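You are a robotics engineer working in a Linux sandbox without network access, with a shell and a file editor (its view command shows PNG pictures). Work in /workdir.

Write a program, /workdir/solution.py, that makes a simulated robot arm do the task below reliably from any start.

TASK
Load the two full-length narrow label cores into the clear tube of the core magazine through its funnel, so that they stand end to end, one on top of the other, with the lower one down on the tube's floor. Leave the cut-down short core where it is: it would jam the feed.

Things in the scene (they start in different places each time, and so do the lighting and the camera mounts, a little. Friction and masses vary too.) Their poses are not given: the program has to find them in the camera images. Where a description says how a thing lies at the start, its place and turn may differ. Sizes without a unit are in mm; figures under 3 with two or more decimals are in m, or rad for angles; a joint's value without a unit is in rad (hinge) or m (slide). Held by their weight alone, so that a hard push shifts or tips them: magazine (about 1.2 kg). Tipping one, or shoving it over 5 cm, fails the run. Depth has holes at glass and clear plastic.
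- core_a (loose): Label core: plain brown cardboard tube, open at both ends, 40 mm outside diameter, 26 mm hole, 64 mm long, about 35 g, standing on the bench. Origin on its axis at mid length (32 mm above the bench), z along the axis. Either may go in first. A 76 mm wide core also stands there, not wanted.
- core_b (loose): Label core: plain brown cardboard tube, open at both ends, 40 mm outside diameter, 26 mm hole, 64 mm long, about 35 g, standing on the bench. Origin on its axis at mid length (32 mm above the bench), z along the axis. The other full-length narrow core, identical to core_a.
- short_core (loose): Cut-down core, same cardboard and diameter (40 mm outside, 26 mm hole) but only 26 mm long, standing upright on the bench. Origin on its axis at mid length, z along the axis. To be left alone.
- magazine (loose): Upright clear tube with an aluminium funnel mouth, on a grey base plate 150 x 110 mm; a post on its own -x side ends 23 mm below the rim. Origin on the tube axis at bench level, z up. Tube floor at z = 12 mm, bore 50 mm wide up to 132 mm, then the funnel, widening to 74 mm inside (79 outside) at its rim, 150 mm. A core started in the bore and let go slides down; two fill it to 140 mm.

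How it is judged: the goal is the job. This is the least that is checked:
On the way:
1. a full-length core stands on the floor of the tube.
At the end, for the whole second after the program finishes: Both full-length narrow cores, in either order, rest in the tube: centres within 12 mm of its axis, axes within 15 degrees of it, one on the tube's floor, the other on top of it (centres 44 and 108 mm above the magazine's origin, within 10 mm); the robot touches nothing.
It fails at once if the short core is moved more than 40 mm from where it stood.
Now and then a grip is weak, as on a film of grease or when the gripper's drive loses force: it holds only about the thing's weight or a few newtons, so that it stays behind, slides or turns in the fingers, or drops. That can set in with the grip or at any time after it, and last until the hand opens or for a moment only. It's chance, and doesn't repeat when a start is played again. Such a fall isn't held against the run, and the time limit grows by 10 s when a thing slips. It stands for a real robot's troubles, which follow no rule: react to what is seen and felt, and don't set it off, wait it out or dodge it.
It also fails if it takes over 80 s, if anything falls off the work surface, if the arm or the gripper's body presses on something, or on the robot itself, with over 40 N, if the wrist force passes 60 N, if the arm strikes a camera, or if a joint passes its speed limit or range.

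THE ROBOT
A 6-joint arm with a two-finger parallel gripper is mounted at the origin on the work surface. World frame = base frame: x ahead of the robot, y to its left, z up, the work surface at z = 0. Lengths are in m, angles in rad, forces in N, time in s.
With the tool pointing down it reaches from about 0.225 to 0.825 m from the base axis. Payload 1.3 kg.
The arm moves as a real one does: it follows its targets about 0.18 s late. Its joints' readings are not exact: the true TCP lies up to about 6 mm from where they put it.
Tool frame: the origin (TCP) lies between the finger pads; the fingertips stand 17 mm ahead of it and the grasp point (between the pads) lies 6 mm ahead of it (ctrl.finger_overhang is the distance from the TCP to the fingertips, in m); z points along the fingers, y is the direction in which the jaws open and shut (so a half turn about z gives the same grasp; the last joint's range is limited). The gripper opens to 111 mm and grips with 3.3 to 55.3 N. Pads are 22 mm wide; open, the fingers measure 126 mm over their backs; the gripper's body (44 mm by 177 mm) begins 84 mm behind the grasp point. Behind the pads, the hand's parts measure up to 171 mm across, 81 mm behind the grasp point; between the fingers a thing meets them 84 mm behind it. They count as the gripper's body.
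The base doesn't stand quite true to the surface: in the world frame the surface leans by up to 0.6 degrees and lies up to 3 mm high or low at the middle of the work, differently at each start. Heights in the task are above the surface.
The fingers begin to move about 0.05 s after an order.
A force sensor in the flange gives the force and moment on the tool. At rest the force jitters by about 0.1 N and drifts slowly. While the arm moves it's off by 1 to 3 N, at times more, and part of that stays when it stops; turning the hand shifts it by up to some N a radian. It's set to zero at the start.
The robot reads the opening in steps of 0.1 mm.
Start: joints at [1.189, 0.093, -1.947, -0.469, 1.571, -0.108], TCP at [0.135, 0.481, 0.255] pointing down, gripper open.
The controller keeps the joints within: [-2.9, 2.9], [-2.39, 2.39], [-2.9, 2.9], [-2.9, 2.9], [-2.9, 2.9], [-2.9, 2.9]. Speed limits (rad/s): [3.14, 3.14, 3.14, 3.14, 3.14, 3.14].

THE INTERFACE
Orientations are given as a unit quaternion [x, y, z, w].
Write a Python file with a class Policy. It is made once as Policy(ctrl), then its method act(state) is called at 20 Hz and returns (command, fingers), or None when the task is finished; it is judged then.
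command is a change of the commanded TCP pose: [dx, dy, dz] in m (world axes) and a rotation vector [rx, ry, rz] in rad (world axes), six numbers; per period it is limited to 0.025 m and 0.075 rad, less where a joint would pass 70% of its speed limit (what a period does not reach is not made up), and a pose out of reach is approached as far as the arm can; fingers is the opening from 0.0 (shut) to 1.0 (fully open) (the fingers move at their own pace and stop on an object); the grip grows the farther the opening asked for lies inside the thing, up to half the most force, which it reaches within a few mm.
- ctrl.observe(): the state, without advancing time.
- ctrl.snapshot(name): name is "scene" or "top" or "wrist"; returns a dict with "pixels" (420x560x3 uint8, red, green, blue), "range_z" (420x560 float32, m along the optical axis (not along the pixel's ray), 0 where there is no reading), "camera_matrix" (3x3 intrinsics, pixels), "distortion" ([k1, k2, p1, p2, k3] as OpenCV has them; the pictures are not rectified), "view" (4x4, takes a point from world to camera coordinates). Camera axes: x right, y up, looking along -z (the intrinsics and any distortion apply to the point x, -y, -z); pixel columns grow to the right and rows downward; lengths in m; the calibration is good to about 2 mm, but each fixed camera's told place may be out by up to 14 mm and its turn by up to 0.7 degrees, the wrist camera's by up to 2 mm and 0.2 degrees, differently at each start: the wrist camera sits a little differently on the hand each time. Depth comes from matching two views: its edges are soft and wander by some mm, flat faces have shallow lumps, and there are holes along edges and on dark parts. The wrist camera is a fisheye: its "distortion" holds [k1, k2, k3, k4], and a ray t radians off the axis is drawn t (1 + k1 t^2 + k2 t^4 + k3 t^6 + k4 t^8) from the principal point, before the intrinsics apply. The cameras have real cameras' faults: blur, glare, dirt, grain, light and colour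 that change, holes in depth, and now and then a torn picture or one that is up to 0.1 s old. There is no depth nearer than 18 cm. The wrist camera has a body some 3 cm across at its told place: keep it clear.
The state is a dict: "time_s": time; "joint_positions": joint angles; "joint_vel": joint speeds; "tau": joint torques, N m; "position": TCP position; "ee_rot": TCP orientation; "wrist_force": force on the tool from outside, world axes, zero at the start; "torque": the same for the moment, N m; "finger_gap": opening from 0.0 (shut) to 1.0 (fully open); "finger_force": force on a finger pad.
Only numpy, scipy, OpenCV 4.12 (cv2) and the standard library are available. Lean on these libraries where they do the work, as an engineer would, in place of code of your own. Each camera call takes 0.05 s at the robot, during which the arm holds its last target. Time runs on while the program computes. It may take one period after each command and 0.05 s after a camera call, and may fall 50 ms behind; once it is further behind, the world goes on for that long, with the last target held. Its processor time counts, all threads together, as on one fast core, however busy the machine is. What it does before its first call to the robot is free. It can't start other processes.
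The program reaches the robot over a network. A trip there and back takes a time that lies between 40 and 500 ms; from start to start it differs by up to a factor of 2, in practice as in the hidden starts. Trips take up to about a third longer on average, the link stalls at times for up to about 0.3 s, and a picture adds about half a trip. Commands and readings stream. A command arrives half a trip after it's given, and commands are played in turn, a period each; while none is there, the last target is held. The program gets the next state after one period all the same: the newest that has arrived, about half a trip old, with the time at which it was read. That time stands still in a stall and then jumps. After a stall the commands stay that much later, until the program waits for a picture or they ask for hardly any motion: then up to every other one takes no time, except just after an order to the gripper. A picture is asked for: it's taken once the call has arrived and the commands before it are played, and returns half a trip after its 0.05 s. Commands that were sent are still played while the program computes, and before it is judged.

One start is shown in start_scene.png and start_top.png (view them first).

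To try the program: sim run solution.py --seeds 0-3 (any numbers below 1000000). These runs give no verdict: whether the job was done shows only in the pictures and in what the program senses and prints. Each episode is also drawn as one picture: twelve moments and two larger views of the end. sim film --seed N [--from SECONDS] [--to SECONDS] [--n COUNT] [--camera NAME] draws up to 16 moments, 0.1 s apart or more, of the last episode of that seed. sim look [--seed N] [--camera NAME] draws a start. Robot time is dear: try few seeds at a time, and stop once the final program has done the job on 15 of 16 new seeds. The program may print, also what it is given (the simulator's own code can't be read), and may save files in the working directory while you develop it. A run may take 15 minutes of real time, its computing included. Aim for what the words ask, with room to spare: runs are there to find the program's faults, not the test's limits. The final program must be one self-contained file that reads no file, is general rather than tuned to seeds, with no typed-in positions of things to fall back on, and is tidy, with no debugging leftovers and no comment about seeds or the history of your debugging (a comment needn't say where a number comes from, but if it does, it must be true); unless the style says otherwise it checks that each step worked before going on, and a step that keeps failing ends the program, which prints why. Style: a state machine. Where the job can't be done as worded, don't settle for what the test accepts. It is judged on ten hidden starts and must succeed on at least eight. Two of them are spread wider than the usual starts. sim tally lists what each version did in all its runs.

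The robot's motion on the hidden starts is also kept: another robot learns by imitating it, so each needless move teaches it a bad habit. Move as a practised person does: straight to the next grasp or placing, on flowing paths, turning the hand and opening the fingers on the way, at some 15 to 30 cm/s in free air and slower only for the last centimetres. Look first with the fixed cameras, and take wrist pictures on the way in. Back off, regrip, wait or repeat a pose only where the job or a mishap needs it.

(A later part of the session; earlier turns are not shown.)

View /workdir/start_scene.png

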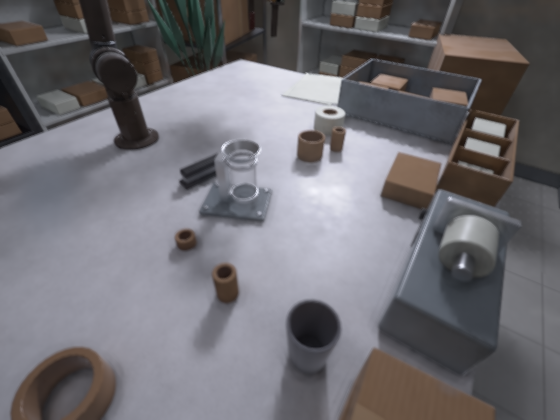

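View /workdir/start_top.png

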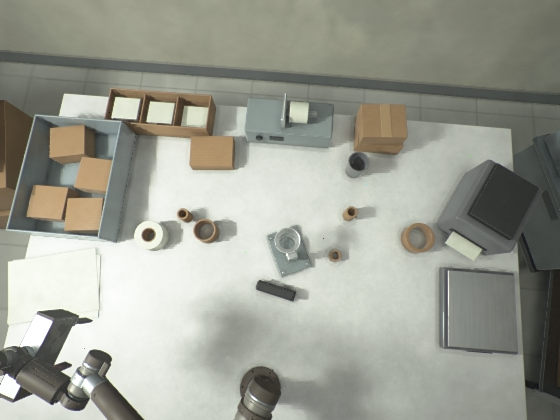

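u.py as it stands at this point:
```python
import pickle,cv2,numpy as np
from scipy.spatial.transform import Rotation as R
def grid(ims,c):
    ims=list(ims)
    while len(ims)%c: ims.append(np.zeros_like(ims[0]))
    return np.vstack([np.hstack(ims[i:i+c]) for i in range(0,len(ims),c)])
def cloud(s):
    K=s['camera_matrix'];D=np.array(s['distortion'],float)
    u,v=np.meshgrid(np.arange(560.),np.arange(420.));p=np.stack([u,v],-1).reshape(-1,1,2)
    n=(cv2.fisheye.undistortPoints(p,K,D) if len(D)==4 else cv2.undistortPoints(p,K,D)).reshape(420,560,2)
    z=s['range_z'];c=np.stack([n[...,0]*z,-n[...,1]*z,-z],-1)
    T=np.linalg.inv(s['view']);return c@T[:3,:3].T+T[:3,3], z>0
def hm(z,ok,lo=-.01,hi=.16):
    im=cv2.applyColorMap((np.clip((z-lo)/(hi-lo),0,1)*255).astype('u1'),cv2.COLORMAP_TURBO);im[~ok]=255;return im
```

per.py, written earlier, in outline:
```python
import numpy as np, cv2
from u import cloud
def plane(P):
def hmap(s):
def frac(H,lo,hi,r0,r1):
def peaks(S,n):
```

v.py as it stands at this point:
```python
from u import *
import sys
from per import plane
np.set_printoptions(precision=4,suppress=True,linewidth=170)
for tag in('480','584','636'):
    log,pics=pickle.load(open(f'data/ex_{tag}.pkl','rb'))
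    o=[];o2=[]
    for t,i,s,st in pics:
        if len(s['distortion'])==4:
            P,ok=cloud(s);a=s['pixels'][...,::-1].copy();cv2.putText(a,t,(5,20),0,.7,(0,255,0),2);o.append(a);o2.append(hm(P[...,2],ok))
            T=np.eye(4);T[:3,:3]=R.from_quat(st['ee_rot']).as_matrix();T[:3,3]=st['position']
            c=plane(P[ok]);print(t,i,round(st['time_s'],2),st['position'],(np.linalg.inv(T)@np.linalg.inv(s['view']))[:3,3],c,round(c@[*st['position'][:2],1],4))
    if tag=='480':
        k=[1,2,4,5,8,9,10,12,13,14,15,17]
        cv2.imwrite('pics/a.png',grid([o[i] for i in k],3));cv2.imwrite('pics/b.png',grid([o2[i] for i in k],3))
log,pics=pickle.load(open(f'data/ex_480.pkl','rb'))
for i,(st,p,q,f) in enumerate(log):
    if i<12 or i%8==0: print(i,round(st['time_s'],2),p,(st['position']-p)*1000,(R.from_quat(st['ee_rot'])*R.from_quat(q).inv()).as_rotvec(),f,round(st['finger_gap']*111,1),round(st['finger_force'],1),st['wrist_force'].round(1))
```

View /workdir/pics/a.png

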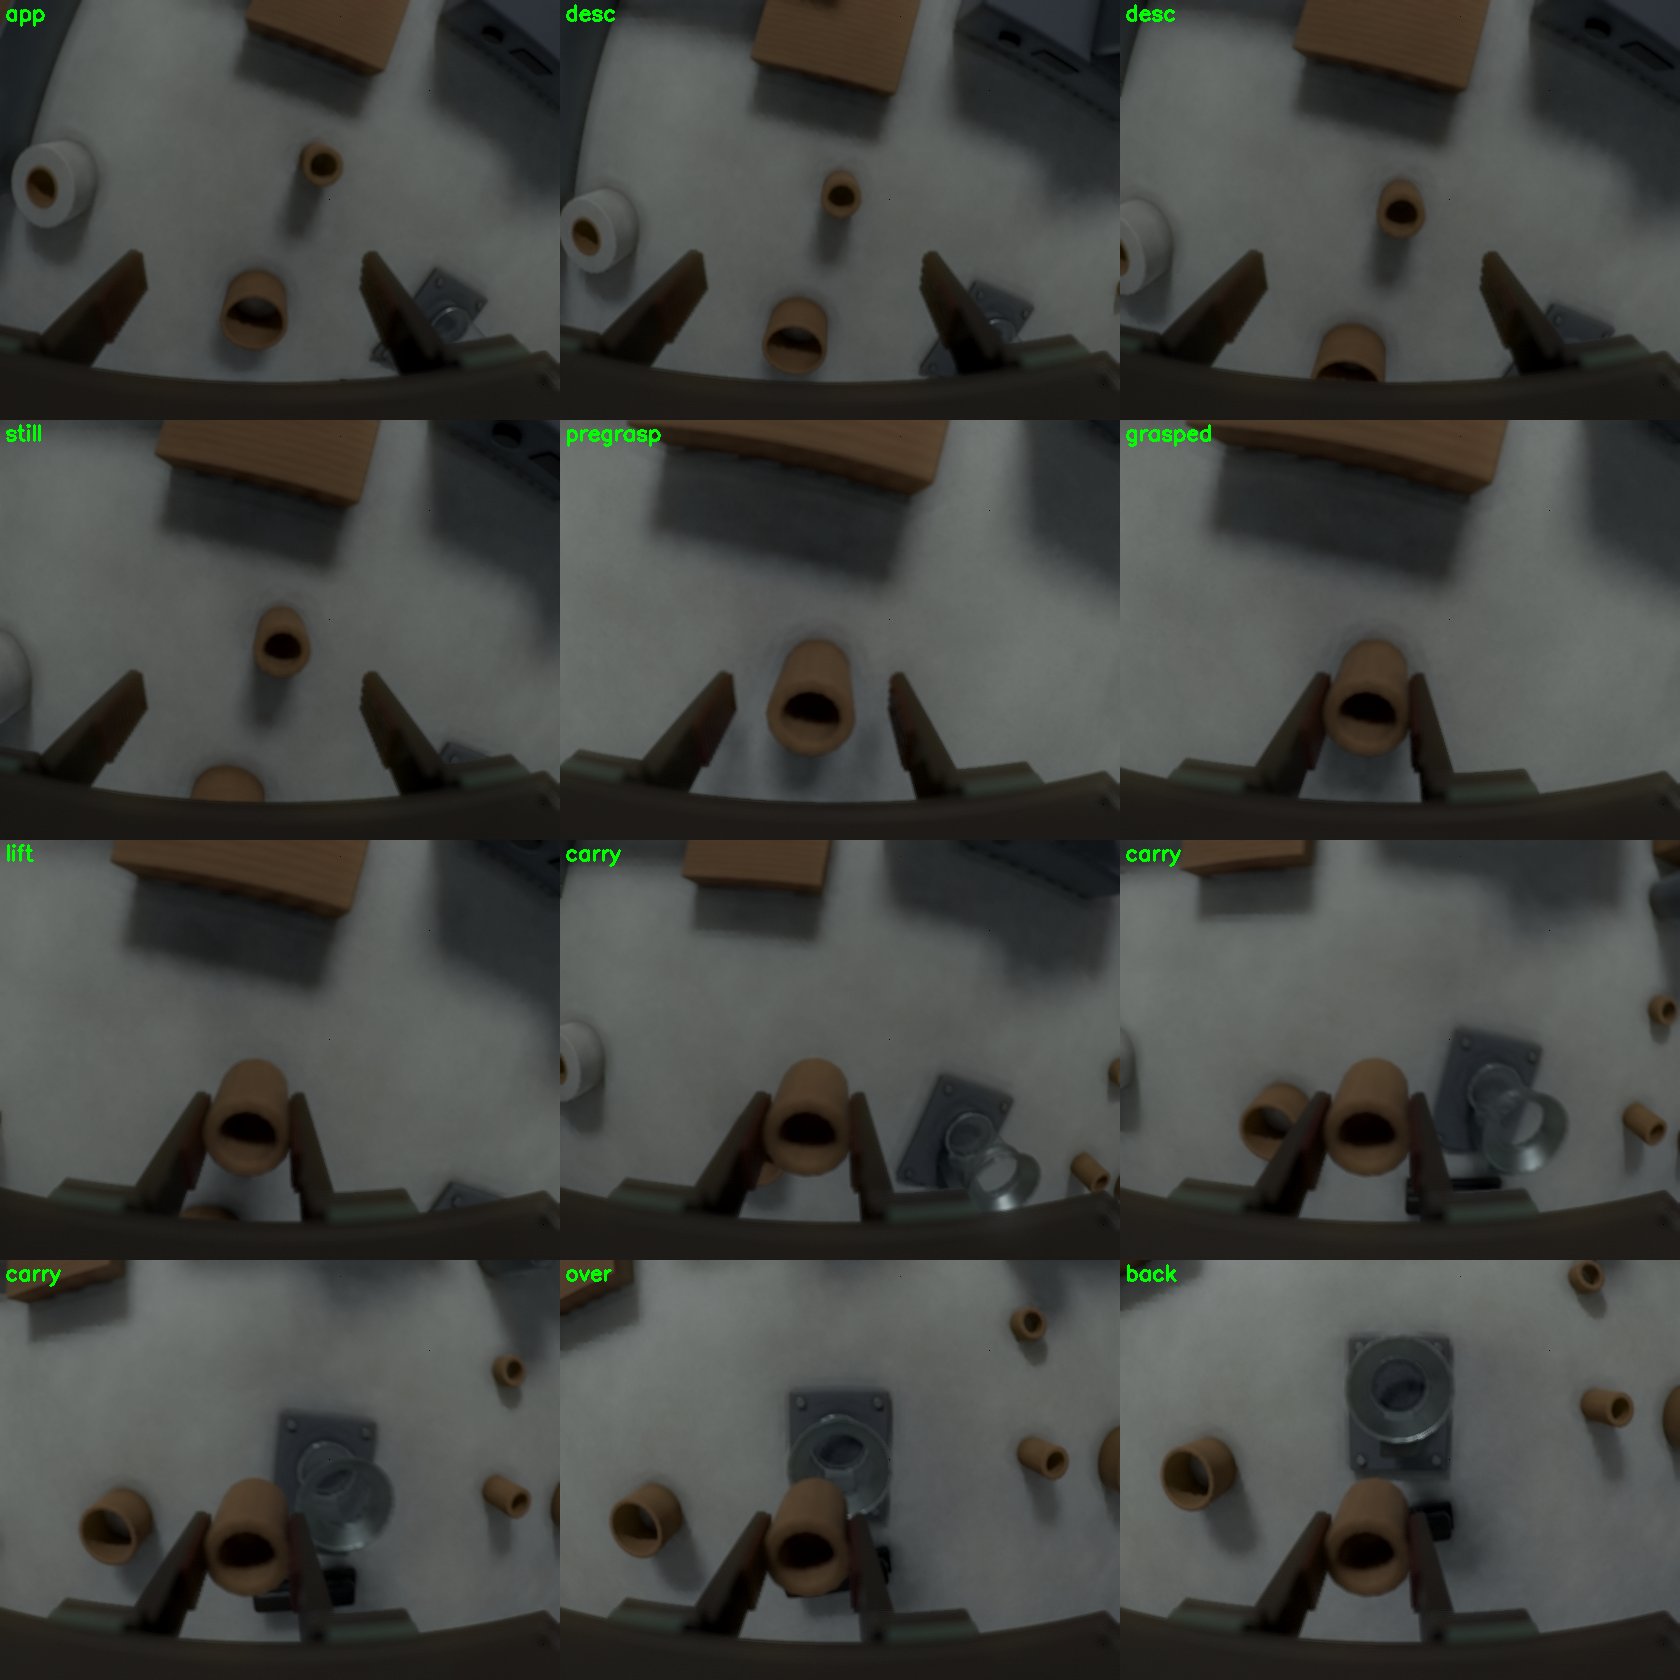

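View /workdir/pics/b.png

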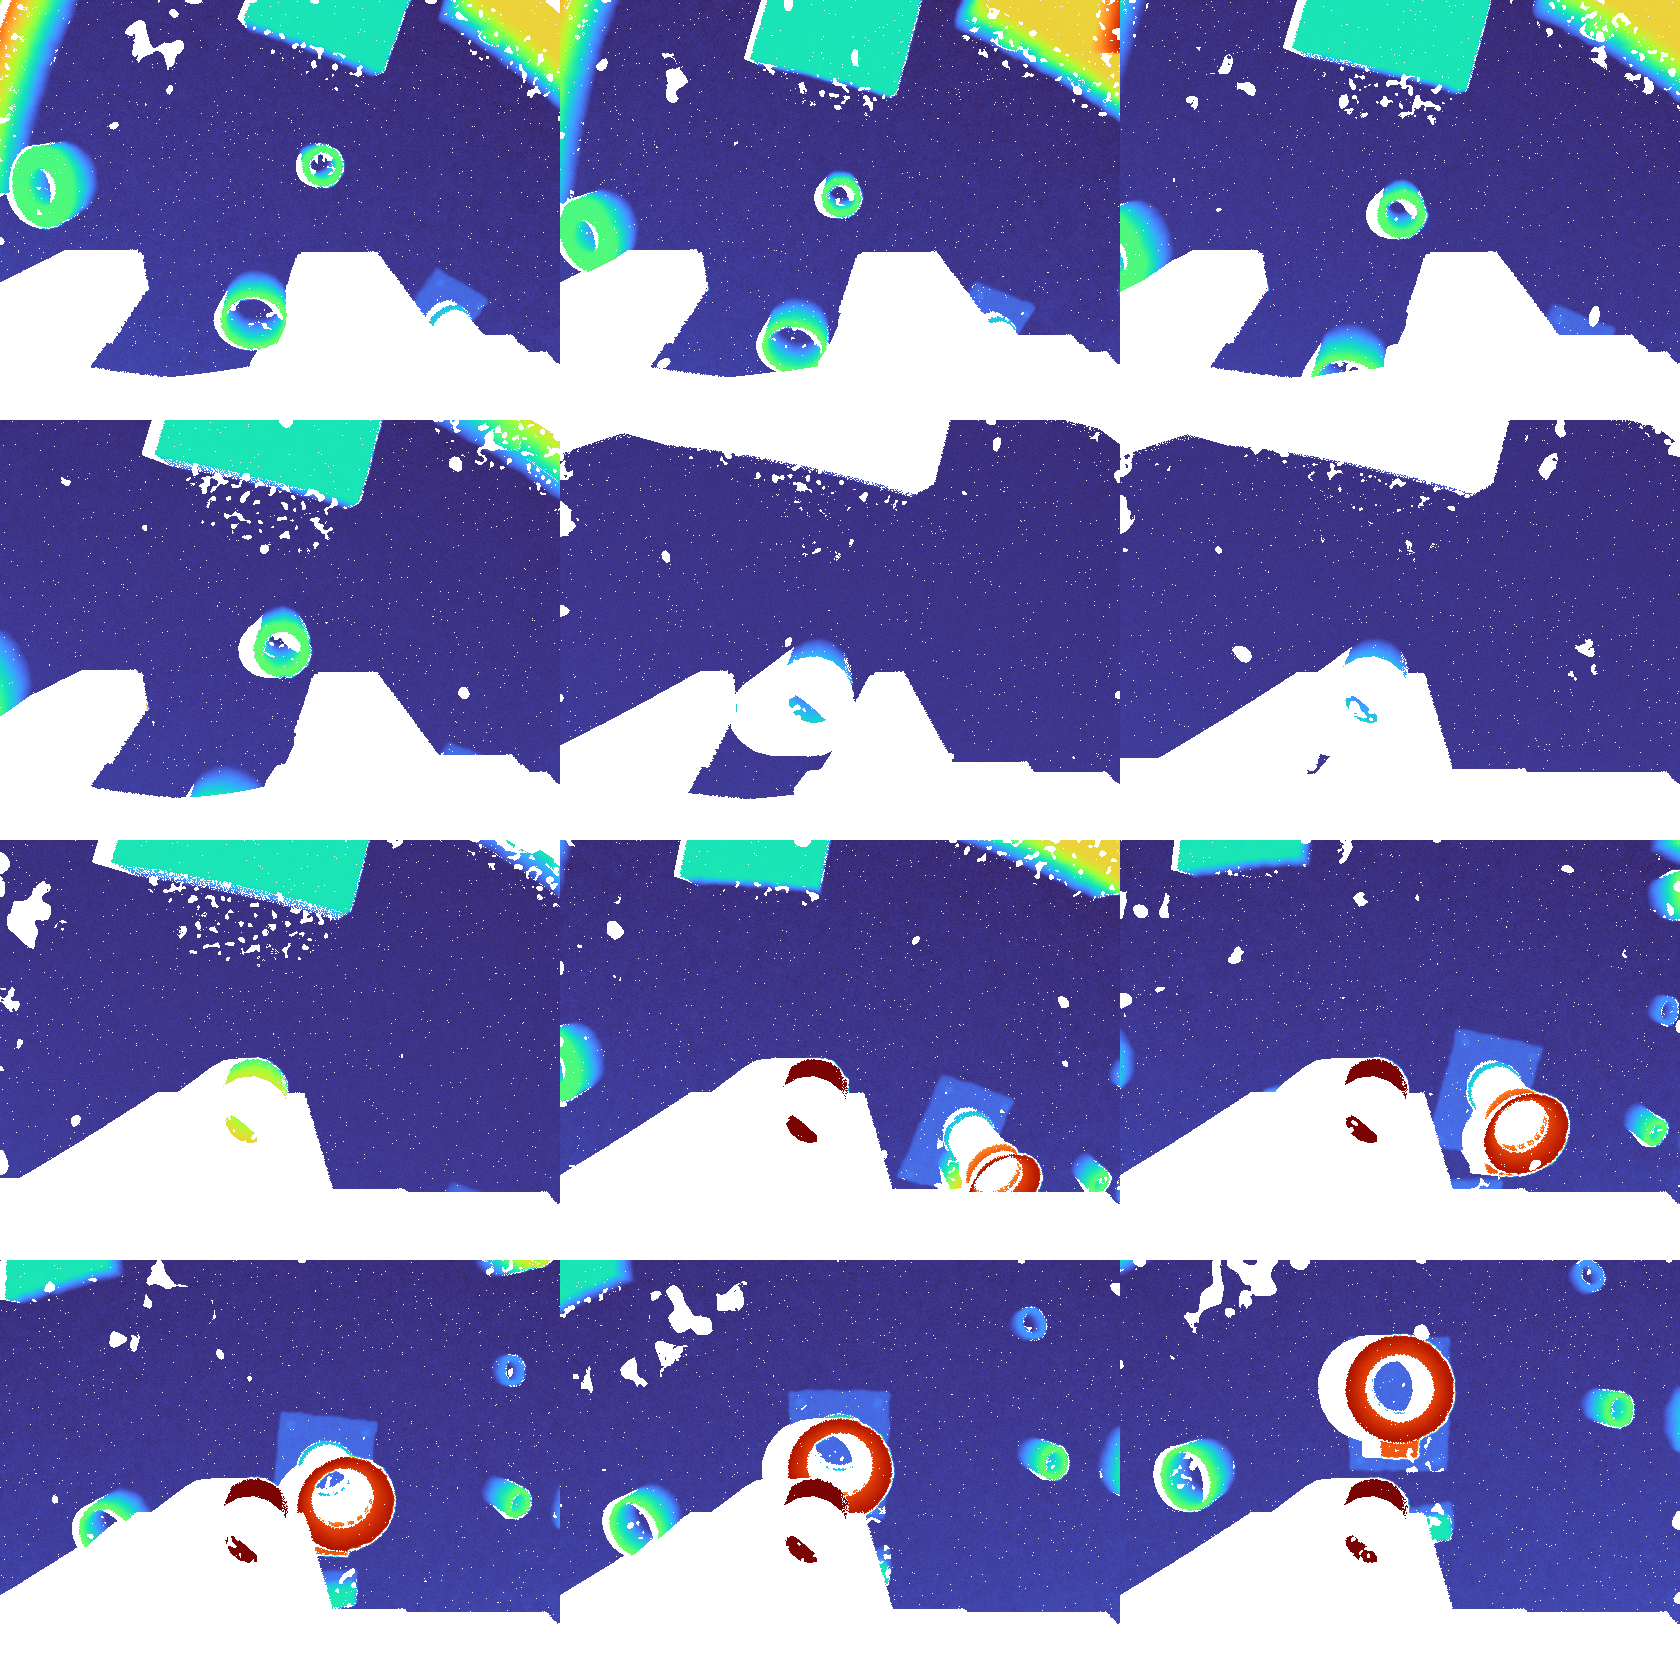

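```bash
cd /workdir; cat > v.py <<'E'
from u import *
from per import plane
from scipy.optimize import least_squares
import time
np.set_printoptions(precision=4,suppress=True,linewidth=170)
def tube(P,c,a):
    d=P-c;t=d@a;r=np.sqrt(np.maximum((d*d).sum(1)-t*t,0));u=np.abs(r-.0165)-.0035;v=np.abs(t)-.032
    return np.hypot(np.maximum(u,0),np.maximum(v,0))+np.minimum(np.maximum(u,v),0)
def cone(P,c):
    r=np.hypot(*(P[:,:2]-c[:2]).T);z=P[:,2]-c[2]
    a=np.array([.025,.132]);b=np.array([.037,.150]);q=np.c_[r,z]-a;e=b-a
    t=np.clip(q@e/(e@e),0,1);return np.linalg.norm(q-t[:,None]*e,axis=1)*np.sign(q@[e[1],-e[0]])
pl=np.zeros((600,1500,3),'u1')
for n,(tag,c0,m0) in enumerate((('480',(.606,.196),(.49,-.055)),('584',(.534,-.234),(.575,.036)),('636',(.571,.435),(.62,.08)))):
    log,pics=pickle.load(open(f'data/ex_{tag}.pkl','rb'))
    M=np.linalg.inv(pics[10][2]['view']);st=pics[10][3];T=np.eye(4);T[:3,:3]=R.from_quat(st['ee_rot']).as_matrix();T[:3,3]=st['position'];X=np.linalg.inv(T)@M
    for t,i,s,st in pics:
        if len(s['distortion'])!=4: continue
        P,ok=cloud(s);P=P[ok];p=plane(P);h=P[:,2]-P[:,:2]@p[:2]-p[2]
        out=f'{t:9s}'
        if t in('app','desc','still'):
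            Q=P[(np.hypot(*(P[:,:2]-c0).T)<.03)&(h>.02)]
            if len(Q)>50:
                z0=p@[*c0,1];f=least_squares(lambda x:tube(Q,x,np.array([0,0,1.])),[*c0,z0+.032],loss='cauchy',f_scale=.001)
                out+=f' core {f.x} h {f.x[2]-z0:.4f} n {len(Q)} in {np.mean(abs(f.fun)<.002):.2f}'
        if t in('carry','over','back','app'):
            Q=P[(np.hypot(*(P[:,:2]-m0).T)<.055)&(h>.133)&(h<.158)]
            if len(Q)>50:
                z0=p@[*m0,1];f=least_squares(lambda x:cone(Q,x),[*m0,z0],loss='cauchy',f_scale=.001)
                g=least_squares(lambda x:cone(Q,np.r_[x,z0]),m0,loss='cauchy',f_scale=.001)
                out+=f' fun {f.x} h {f.x[2]-z0:.4f} n {len(Q)} in {np.mean(abs(f.fun)<.002):.2f} fixz {g.x}'
                if t=='back':
                    Q=P[(np.hypot(*(P[:,:2]-m0).T)<.055)&(h>.11)&(h<.158)]
                    for r,z in zip(np.hypot(*(Q[:,:2]-f.x[:2]).T),Q[:,2]-z0): pl[int(np.clip((.16-z)*1e4,0,599)),n*500+int(min(r*1e4,499))]=255
                    cv2.line(pl,(n*500+250,280),(n*500+370,100),(0,0,255))
        if t in('lift','carry','over','tilt'):
            W=X@s['view'];Q=P@W[:3,:3].T+W[:3,3];Q=Q[(abs(Q[:,0])<.045)&(abs(Q[:,1])<.026)&(Q[:,2]<.08)]
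            def ax(x):return np.array([np.sin(x[2]),0,np.cos(x[2])])
            f=least_squares(lambda x:tube(Q,np.array([x[0],x[1],.04]),ax(x)),[0,0,0],loss='cauchy',f_scale=.001)
            out+=f' | hand {f.x} n {len(Q)} in {np.mean(abs(f.fun)<.002):.2f} end {np.percentile(Q[abs(f.fun)<.002,2],[2,98])}'
        print(out)
cv2.imwrite('pics/a.png',pl)
# kinematics
log=log[::6];q=np.array([l[0]['joint_positions'] for l in log]);p=np.array([l[0]['position'] for l in log]);Z=R.from_quat([l[0]['ee_rot'] for l in log]).as_matrix()[:,:,2]
def fk(x):
    u=np.c_[np.cos(q[:,0]),np.sin(q[:,0]),0*q[:,0]];v=np.c_[-u[:,1],u[:,0],u[:,2]];k=np.array([0,0,1.])
    d=lambda a:np.sin(a)[:,None]*u+np.cos(a)[:,None]*k
    a2=q[:,1];a3=a2-q[:,2];a4=a3+q[:,3]
    return np.stack([k+0*u,d(a2),d(a3),d(a4),v,Z,u],-1)
A=fk(0).reshape(-1,7);x,res,*_=np.linalg.lstsq(A,p.ravel(),rcond=None);print(x,np.abs(A@x-p.ravel()).max())
for l in log[::10]: print(l[0]['joint_positions'],l[0]['position'])
log,pics=pickle.load(open(f'data/ex_584.pkl','rb'))
for i in list(range(158,170))+list(range(534,550)): st=log[i][0];print(i,round(st['time_s'],2),log[i][3],round(st['finger_gap']*111,1),round(st['finger_force'],1))
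E
python3 v.py
```

View /workdir/pics/a.png

View /workdir/pics/film_9_2.png

```text
app       core [0.6043 0.1942 0.0297] h 0.0319 n 1338 in 0.96 fun [ 0.4858 -0.0571 -0.0033] h -0.0026 n 200 in 0.94 fixz [ 0.4883 -0.0565]
app       core [0.6045 0.1954 0.0299] h 0.0318 n 1007 in 0.97
desc      core [0.6043 0.1954 0.03  ] h 0.0319 n 1032 in 0.98
desc      core [0.6046 0.1958 0.03  ] h 0.0319 n 1228 in 0.98
desc      core [0.6046 0.1955 0.0302] h 0.0320 n 1708 in 0.98
still     core [0.6044 0.1961 0.0303] h 0.0320 n 2446 in 0.99
still     core [0.6045 0.196  0.0302] h 0.0319 n 2429 in 0.99
still     core [0.6043 0.196  0.0302] h 0.0319 n 2437 in 0.99
pregrasp 
grasped  
lift      | hand [-0.0031 -0.0016 -0.0434] n 1432 in 0.99 end [0.0141 0.0524]
carry     | hand [-0.0031 -0.0018 -0.0457] n 1361 in 1.00 end [0.0141 0.0528]
carry     fun [ 0.489  -0.0552 -0.0012] h -0.0006 n 839 in 0.93 fixz [ 0.4893 -0.0554] | hand [-0.0032 -0.0017 -0.0521] n 1452 in 0.99 end [0.0141 0.0526]
carry     fun [ 0.4899 -0.0558 -0.0006] h 0.0001 n 2833 in 0.95 fixz [ 0.4899 -0.0558] | hand [-0.0032 -0.0016 -0.0499] n 1414 in 1.00 end [0.0139 0.0528]
carry     fun [ 0.4903 -0.0558 -0.0003] h 0.0004 n 3875 in 0.96 fixz [ 0.4903 -0.0558] | hand [-0.0032 -0.0017 -0.0471] n 1381 in 1.00 end [0.0141 0.0522]
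over      fun [ 0.4907 -0.0561 -0.0005] h 0.0002 n 3386 in 0.97 fixz [ 0.4906 -0.0561] | hand [-0.0031 -0.0017 -0.0442] n 1447 in 1.00 end [0.0143 0.0526]
over      fun [ 0.4907 -0.0561 -0.0005] h 0.0002 n 3343 in 0.96 fixz [ 0.4906 -0.056 ] | hand [-0.0031 -0.0018 -0.0433] n 1328 in 1.00 end [0.014  0.0525]
back      fun [ 0.4906 -0.0563 -0.0005] h 0.0003 n 5374 in 0.97 fixz [ 0.4906 -0.0563]
back      fun [ 0.4907 -0.0562 -0.0005] h 0.0003 n 5344 in 0.97 fixz [ 0.4907 -0.0562]
tilt      | hand [-0.0031 -0.0016 -0.0421] n 1444 in 0.99 end [0.0141 0.0517]
dropw    
app       core [ 0.5311 -0.2366  0.0282] h 0.0317 n 1227 in 0.94 fun [ 0.5717  0.0366 -0.001 ] h 0.0011 n 869 in 0.97 fixz [0.5724 0.0369]
app       core [ 0.532  -0.2345  0.0279] h 0.0319 n 1037 in 0.96 fun [ 0.5736  0.0383 -0.0023] h 0.0002 n 1675 in 0.94 fixz [0.5736 0.0383]
desc      core [ 0.5327 -0.2333  0.0278] h 0.0319 n 1202 in 0.98
desc      core [ 0.5329 -0.2335  0.0279] h 0.0319 n 1412 in 0.98
desc      core [ 0.5324 -0.2338  0.0281] h 0.0320 n 1856 in 0.99
still     core [ 0.5326 -0.2334  0.0283] h 0.0321 n 2703 in 0.99
still     core [ 0.5325 -0.2333  0.0282] h 0.0320 n 2677 in 0.99
still     core [ 0.5327 -0.2335  0.0282] h 0.0320 n 2719 in 0.99
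pregrasp 
grasped  
lift      | hand [-0.0024 -0.0002 -0.0285] n 1580 in 0.99 end [0.0141 0.0537]
carry     fun [ 0.574   0.0382 -0.0029] h -0.0003 n 1070 in 0.96 fixz [0.5738 0.0383] | hand [-0.0022 -0.0001 -0.0129] n 1505 in 1.00 end [0.0141 0.0515]
carry     fun [ 0.5736  0.0388 -0.0024] h 0.0001 n 2304 in 0.94 fixz [0.5736 0.0387] | hand [-0.0023 -0.0003 -0.021 ] n 1514 in 0.99 end [0.0144 0.0524]
carry     fun [ 0.5729  0.0387 -0.0021] h 0.0003 n 3383 in 0.97 fixz [0.5729 0.0387] | hand [-0.0025 -0.0003 -0.0283] n 1508 in 0.99 end [0.0144 0.0531]
carry     fun [ 0.5727  0.0388 -0.0016] h 0.0007 n 2670 in 0.97 fixz [0.5723 0.0385] | hand [-0.0023 -0.0002 -0.0176] n 1508 in 0.99 end [0.0141 0.0518]
over      fun [ 0.5725  0.0385 -0.0016] h 0.0005 n 2057 in 0.97 fixz [0.5721 0.0386] | hand [-0.0022 -0.0001 -0.0134] n 1478 in 1.00 end [0.0143 0.051 ]
over      fun [ 0.5724  0.0385 -0.0015] h 0.0006 n 2097 in 0.97 fixz [0.5719 0.0387] | hand [-0.0021 -0.0001 -0.0111] n 1577 in 1.00 end [0.0143 0.0511]
back      fun [ 0.5721  0.0382 -0.0018] h 0.0004 n 5569 in 0.97 fixz [0.5721 0.0381]
back      fun [ 0.5721  0.0381 -0.0018] h 0.0003 n 5419 in 0.97 fixz [0.5722 0.0381]
tilt      | hand [-0.0023 -0.0002 -0.0235] n 1540 in 0.99 end [0.014  0.0518]
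dropw    
app       core [0.5685 0.4336 0.0369] h 0.0315 n 1339 in 0.97
app       core [0.5695 0.4351 0.0373] h 0.0316 n 1032 in 0.97 fun [0.6229 0.0844 0.0022] h -0.0009 n 239 in 0.95 fixz [0.6239 0.0848]
desc      core [0.5694 0.4353 0.0374] h 0.0316 n 1314 in 0.98
desc      core [0.5691 0.4357 0.0374] h 0.0317 n 1509 in 0.99
desc      core [0.5692 0.4353 0.0373] h 0.0316 n 1919 in 0.99
still     core [0.5693 0.4352 0.0373] h 0.0317 n 2966 in 0.99
still     core [0.5695 0.435  0.0373] h 0.0317 n 2817 in 0.99
still     core [0.5695 0.4352 0.0373] h 0.0317 n 2917 in 1.00
pregrasp 
grasped  
lift      | hand [-0.002   0.0004 -0.0271] n 1599 in 0.99 end [0.0134 0.0522]
carry     fun [0.6228 0.0846 0.0015] h -0.0018 n 448 in 0.96 fixz [0.6244 0.085 ] | hand [-0.0019  0.0004 -0.0219] n 1599 in 0.99 end [0.0135 0.0522]
carry     fun [0.6236 0.0841 0.0023] h -0.0010 n 1445 in 0.93 fixz [0.6235 0.0833] | hand [-0.0019  0.0004 -0.0307] n 1556 in 0.99 end [0.0133 0.0535]
carry     fun [0.6235 0.0837 0.0032] h -0.0002 n 2489 in 0.94 fixz [0.6234 0.0836] | hand [-0.0019  0.0006 -0.0266] n 1587 in 0.99 end [0.0135 0.0525]
carry     fun [0.624  0.0832 0.0033] h -0.0003 n 3804 in 0.97 fixz [0.624  0.0832] | hand [-0.0017  0.0005 -0.0152] n 1574 in 0.99 end [0.0136 0.0515]
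over      fun [0.6247 0.083  0.0037] h -0.0001 n 1747 in 0.98 fixz [0.6247 0.083 ] | hand [-0.0018  0.0004 -0.0221] n 1603 in 1.00 end [0.0135 0.0515]
over      fun [0.6249 0.0829 0.0039] h 0.0001 n 1980 in 0.97 fixz [0.6248 0.0829] | hand [-0.0019  0.0005 -0.0272] n 1600 in 0.99 end [0.0134 0.0514]
back      fun [0.6242 0.0827 0.0036] h -0.0002 n 5516 in 0.97 fixz [0.6242 0.0827]
back      fun [0.6243 0.0827 0.0036] h -0.0002 n 5668 in 0.97 fixz [0.6243 0.0827]
tilt      | hand [-0.0019  0.0004 -0.0278] n 1573 in 0.99 end [0.0134 0.053 ]
dropw    
[0.206  0.4106 0.3373 0.1582 0.0537 0.2068 0.    ] 1.0547118733938987e-15
[ 1.1895  0.0928 -1.9476 -0.4595  1.5741 -0.1076] [0.1337 0.4796 0.2538]
[ 0.7046  0.3914 -1.5668 -0.3941  1.5659 -0.1413] [0.4447 0.4472 0.2523]
[ 0.5666  0.7386 -1.3346 -0.5129  1.5672 -0.0712] [0.5896 0.4378 0.142 ]
[ 0.5774  0.8183 -1.4624 -0.72    1.5668 -0.0606] [0.5709 0.4351 0.0616]
[ 0.2302  0.4302 -1.5102 -0.3804  1.5573 -0.0628] [0.6175 0.197  0.2522]
[ 0.0367  0.2833 -1.7264 -0.4488  1.5673 -0.0884] [0.578  0.0742 0.2517]
[-0.0924  0.2258 -1.4179  0.6149  1.5077 -0.0714] [0.4215 0.0018 0.3217]
[-0.3499  0.1365 -1.7142 -0.0151  2.2302 -1.4273] [0.5221 0.0015 0.3204]
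[-0.1173  0.2385 -2.2079 -1.5824  1.6432 -0.089 ] [0.5715 0.0018 0.2918]
[ 0.5786  0.6004 -1.2338 -0.2735  1.5683 -0.0726] [0.572  0.4371 0.2517]
158 9.43 0.7 77.7 0.0
159 9.47 0.27 77.7 0.0
160 9.66 0.27 77.7 0.0
161 9.71 0.27 77.7 0.0
162 9.76 0.27 75.1 0.0
163 9.81 0.27 69.1 0.0
164 9.86 0.27 61.8 0.0
165 9.91 0.27 54.0 0.0
166 9.96 0.27 46.2 0.0
167 10.01 0.27 39.7 27.7
168 10.06 0.27 39.4 27.6
169 10.11 0.27 39.4 27.6
534 30.15 0.27 39.4 27.6
535 30.2 0.27 39.4 27.6
536 30.25 1 39.4 27.6
537 30.3 1 39.4 27.6
538 30.35 1 39.4 27.6
539 30.4 1 40.7 0.0
540 30.45 1 45.9 0.0
541 30.5 1 52.9 0.0
542 30.55 1 60.5 0.0
543 30.6 1 68.4 0.0
544 30.65 1 76.2 0.0
545 30.7 1 84.2 0.0
546 30.75 1 92.1 0.0
547 30.8 1 100.1 0.0
548 30.85 1 106.8 0.0
549 30.9 1 109.6 0.0
```

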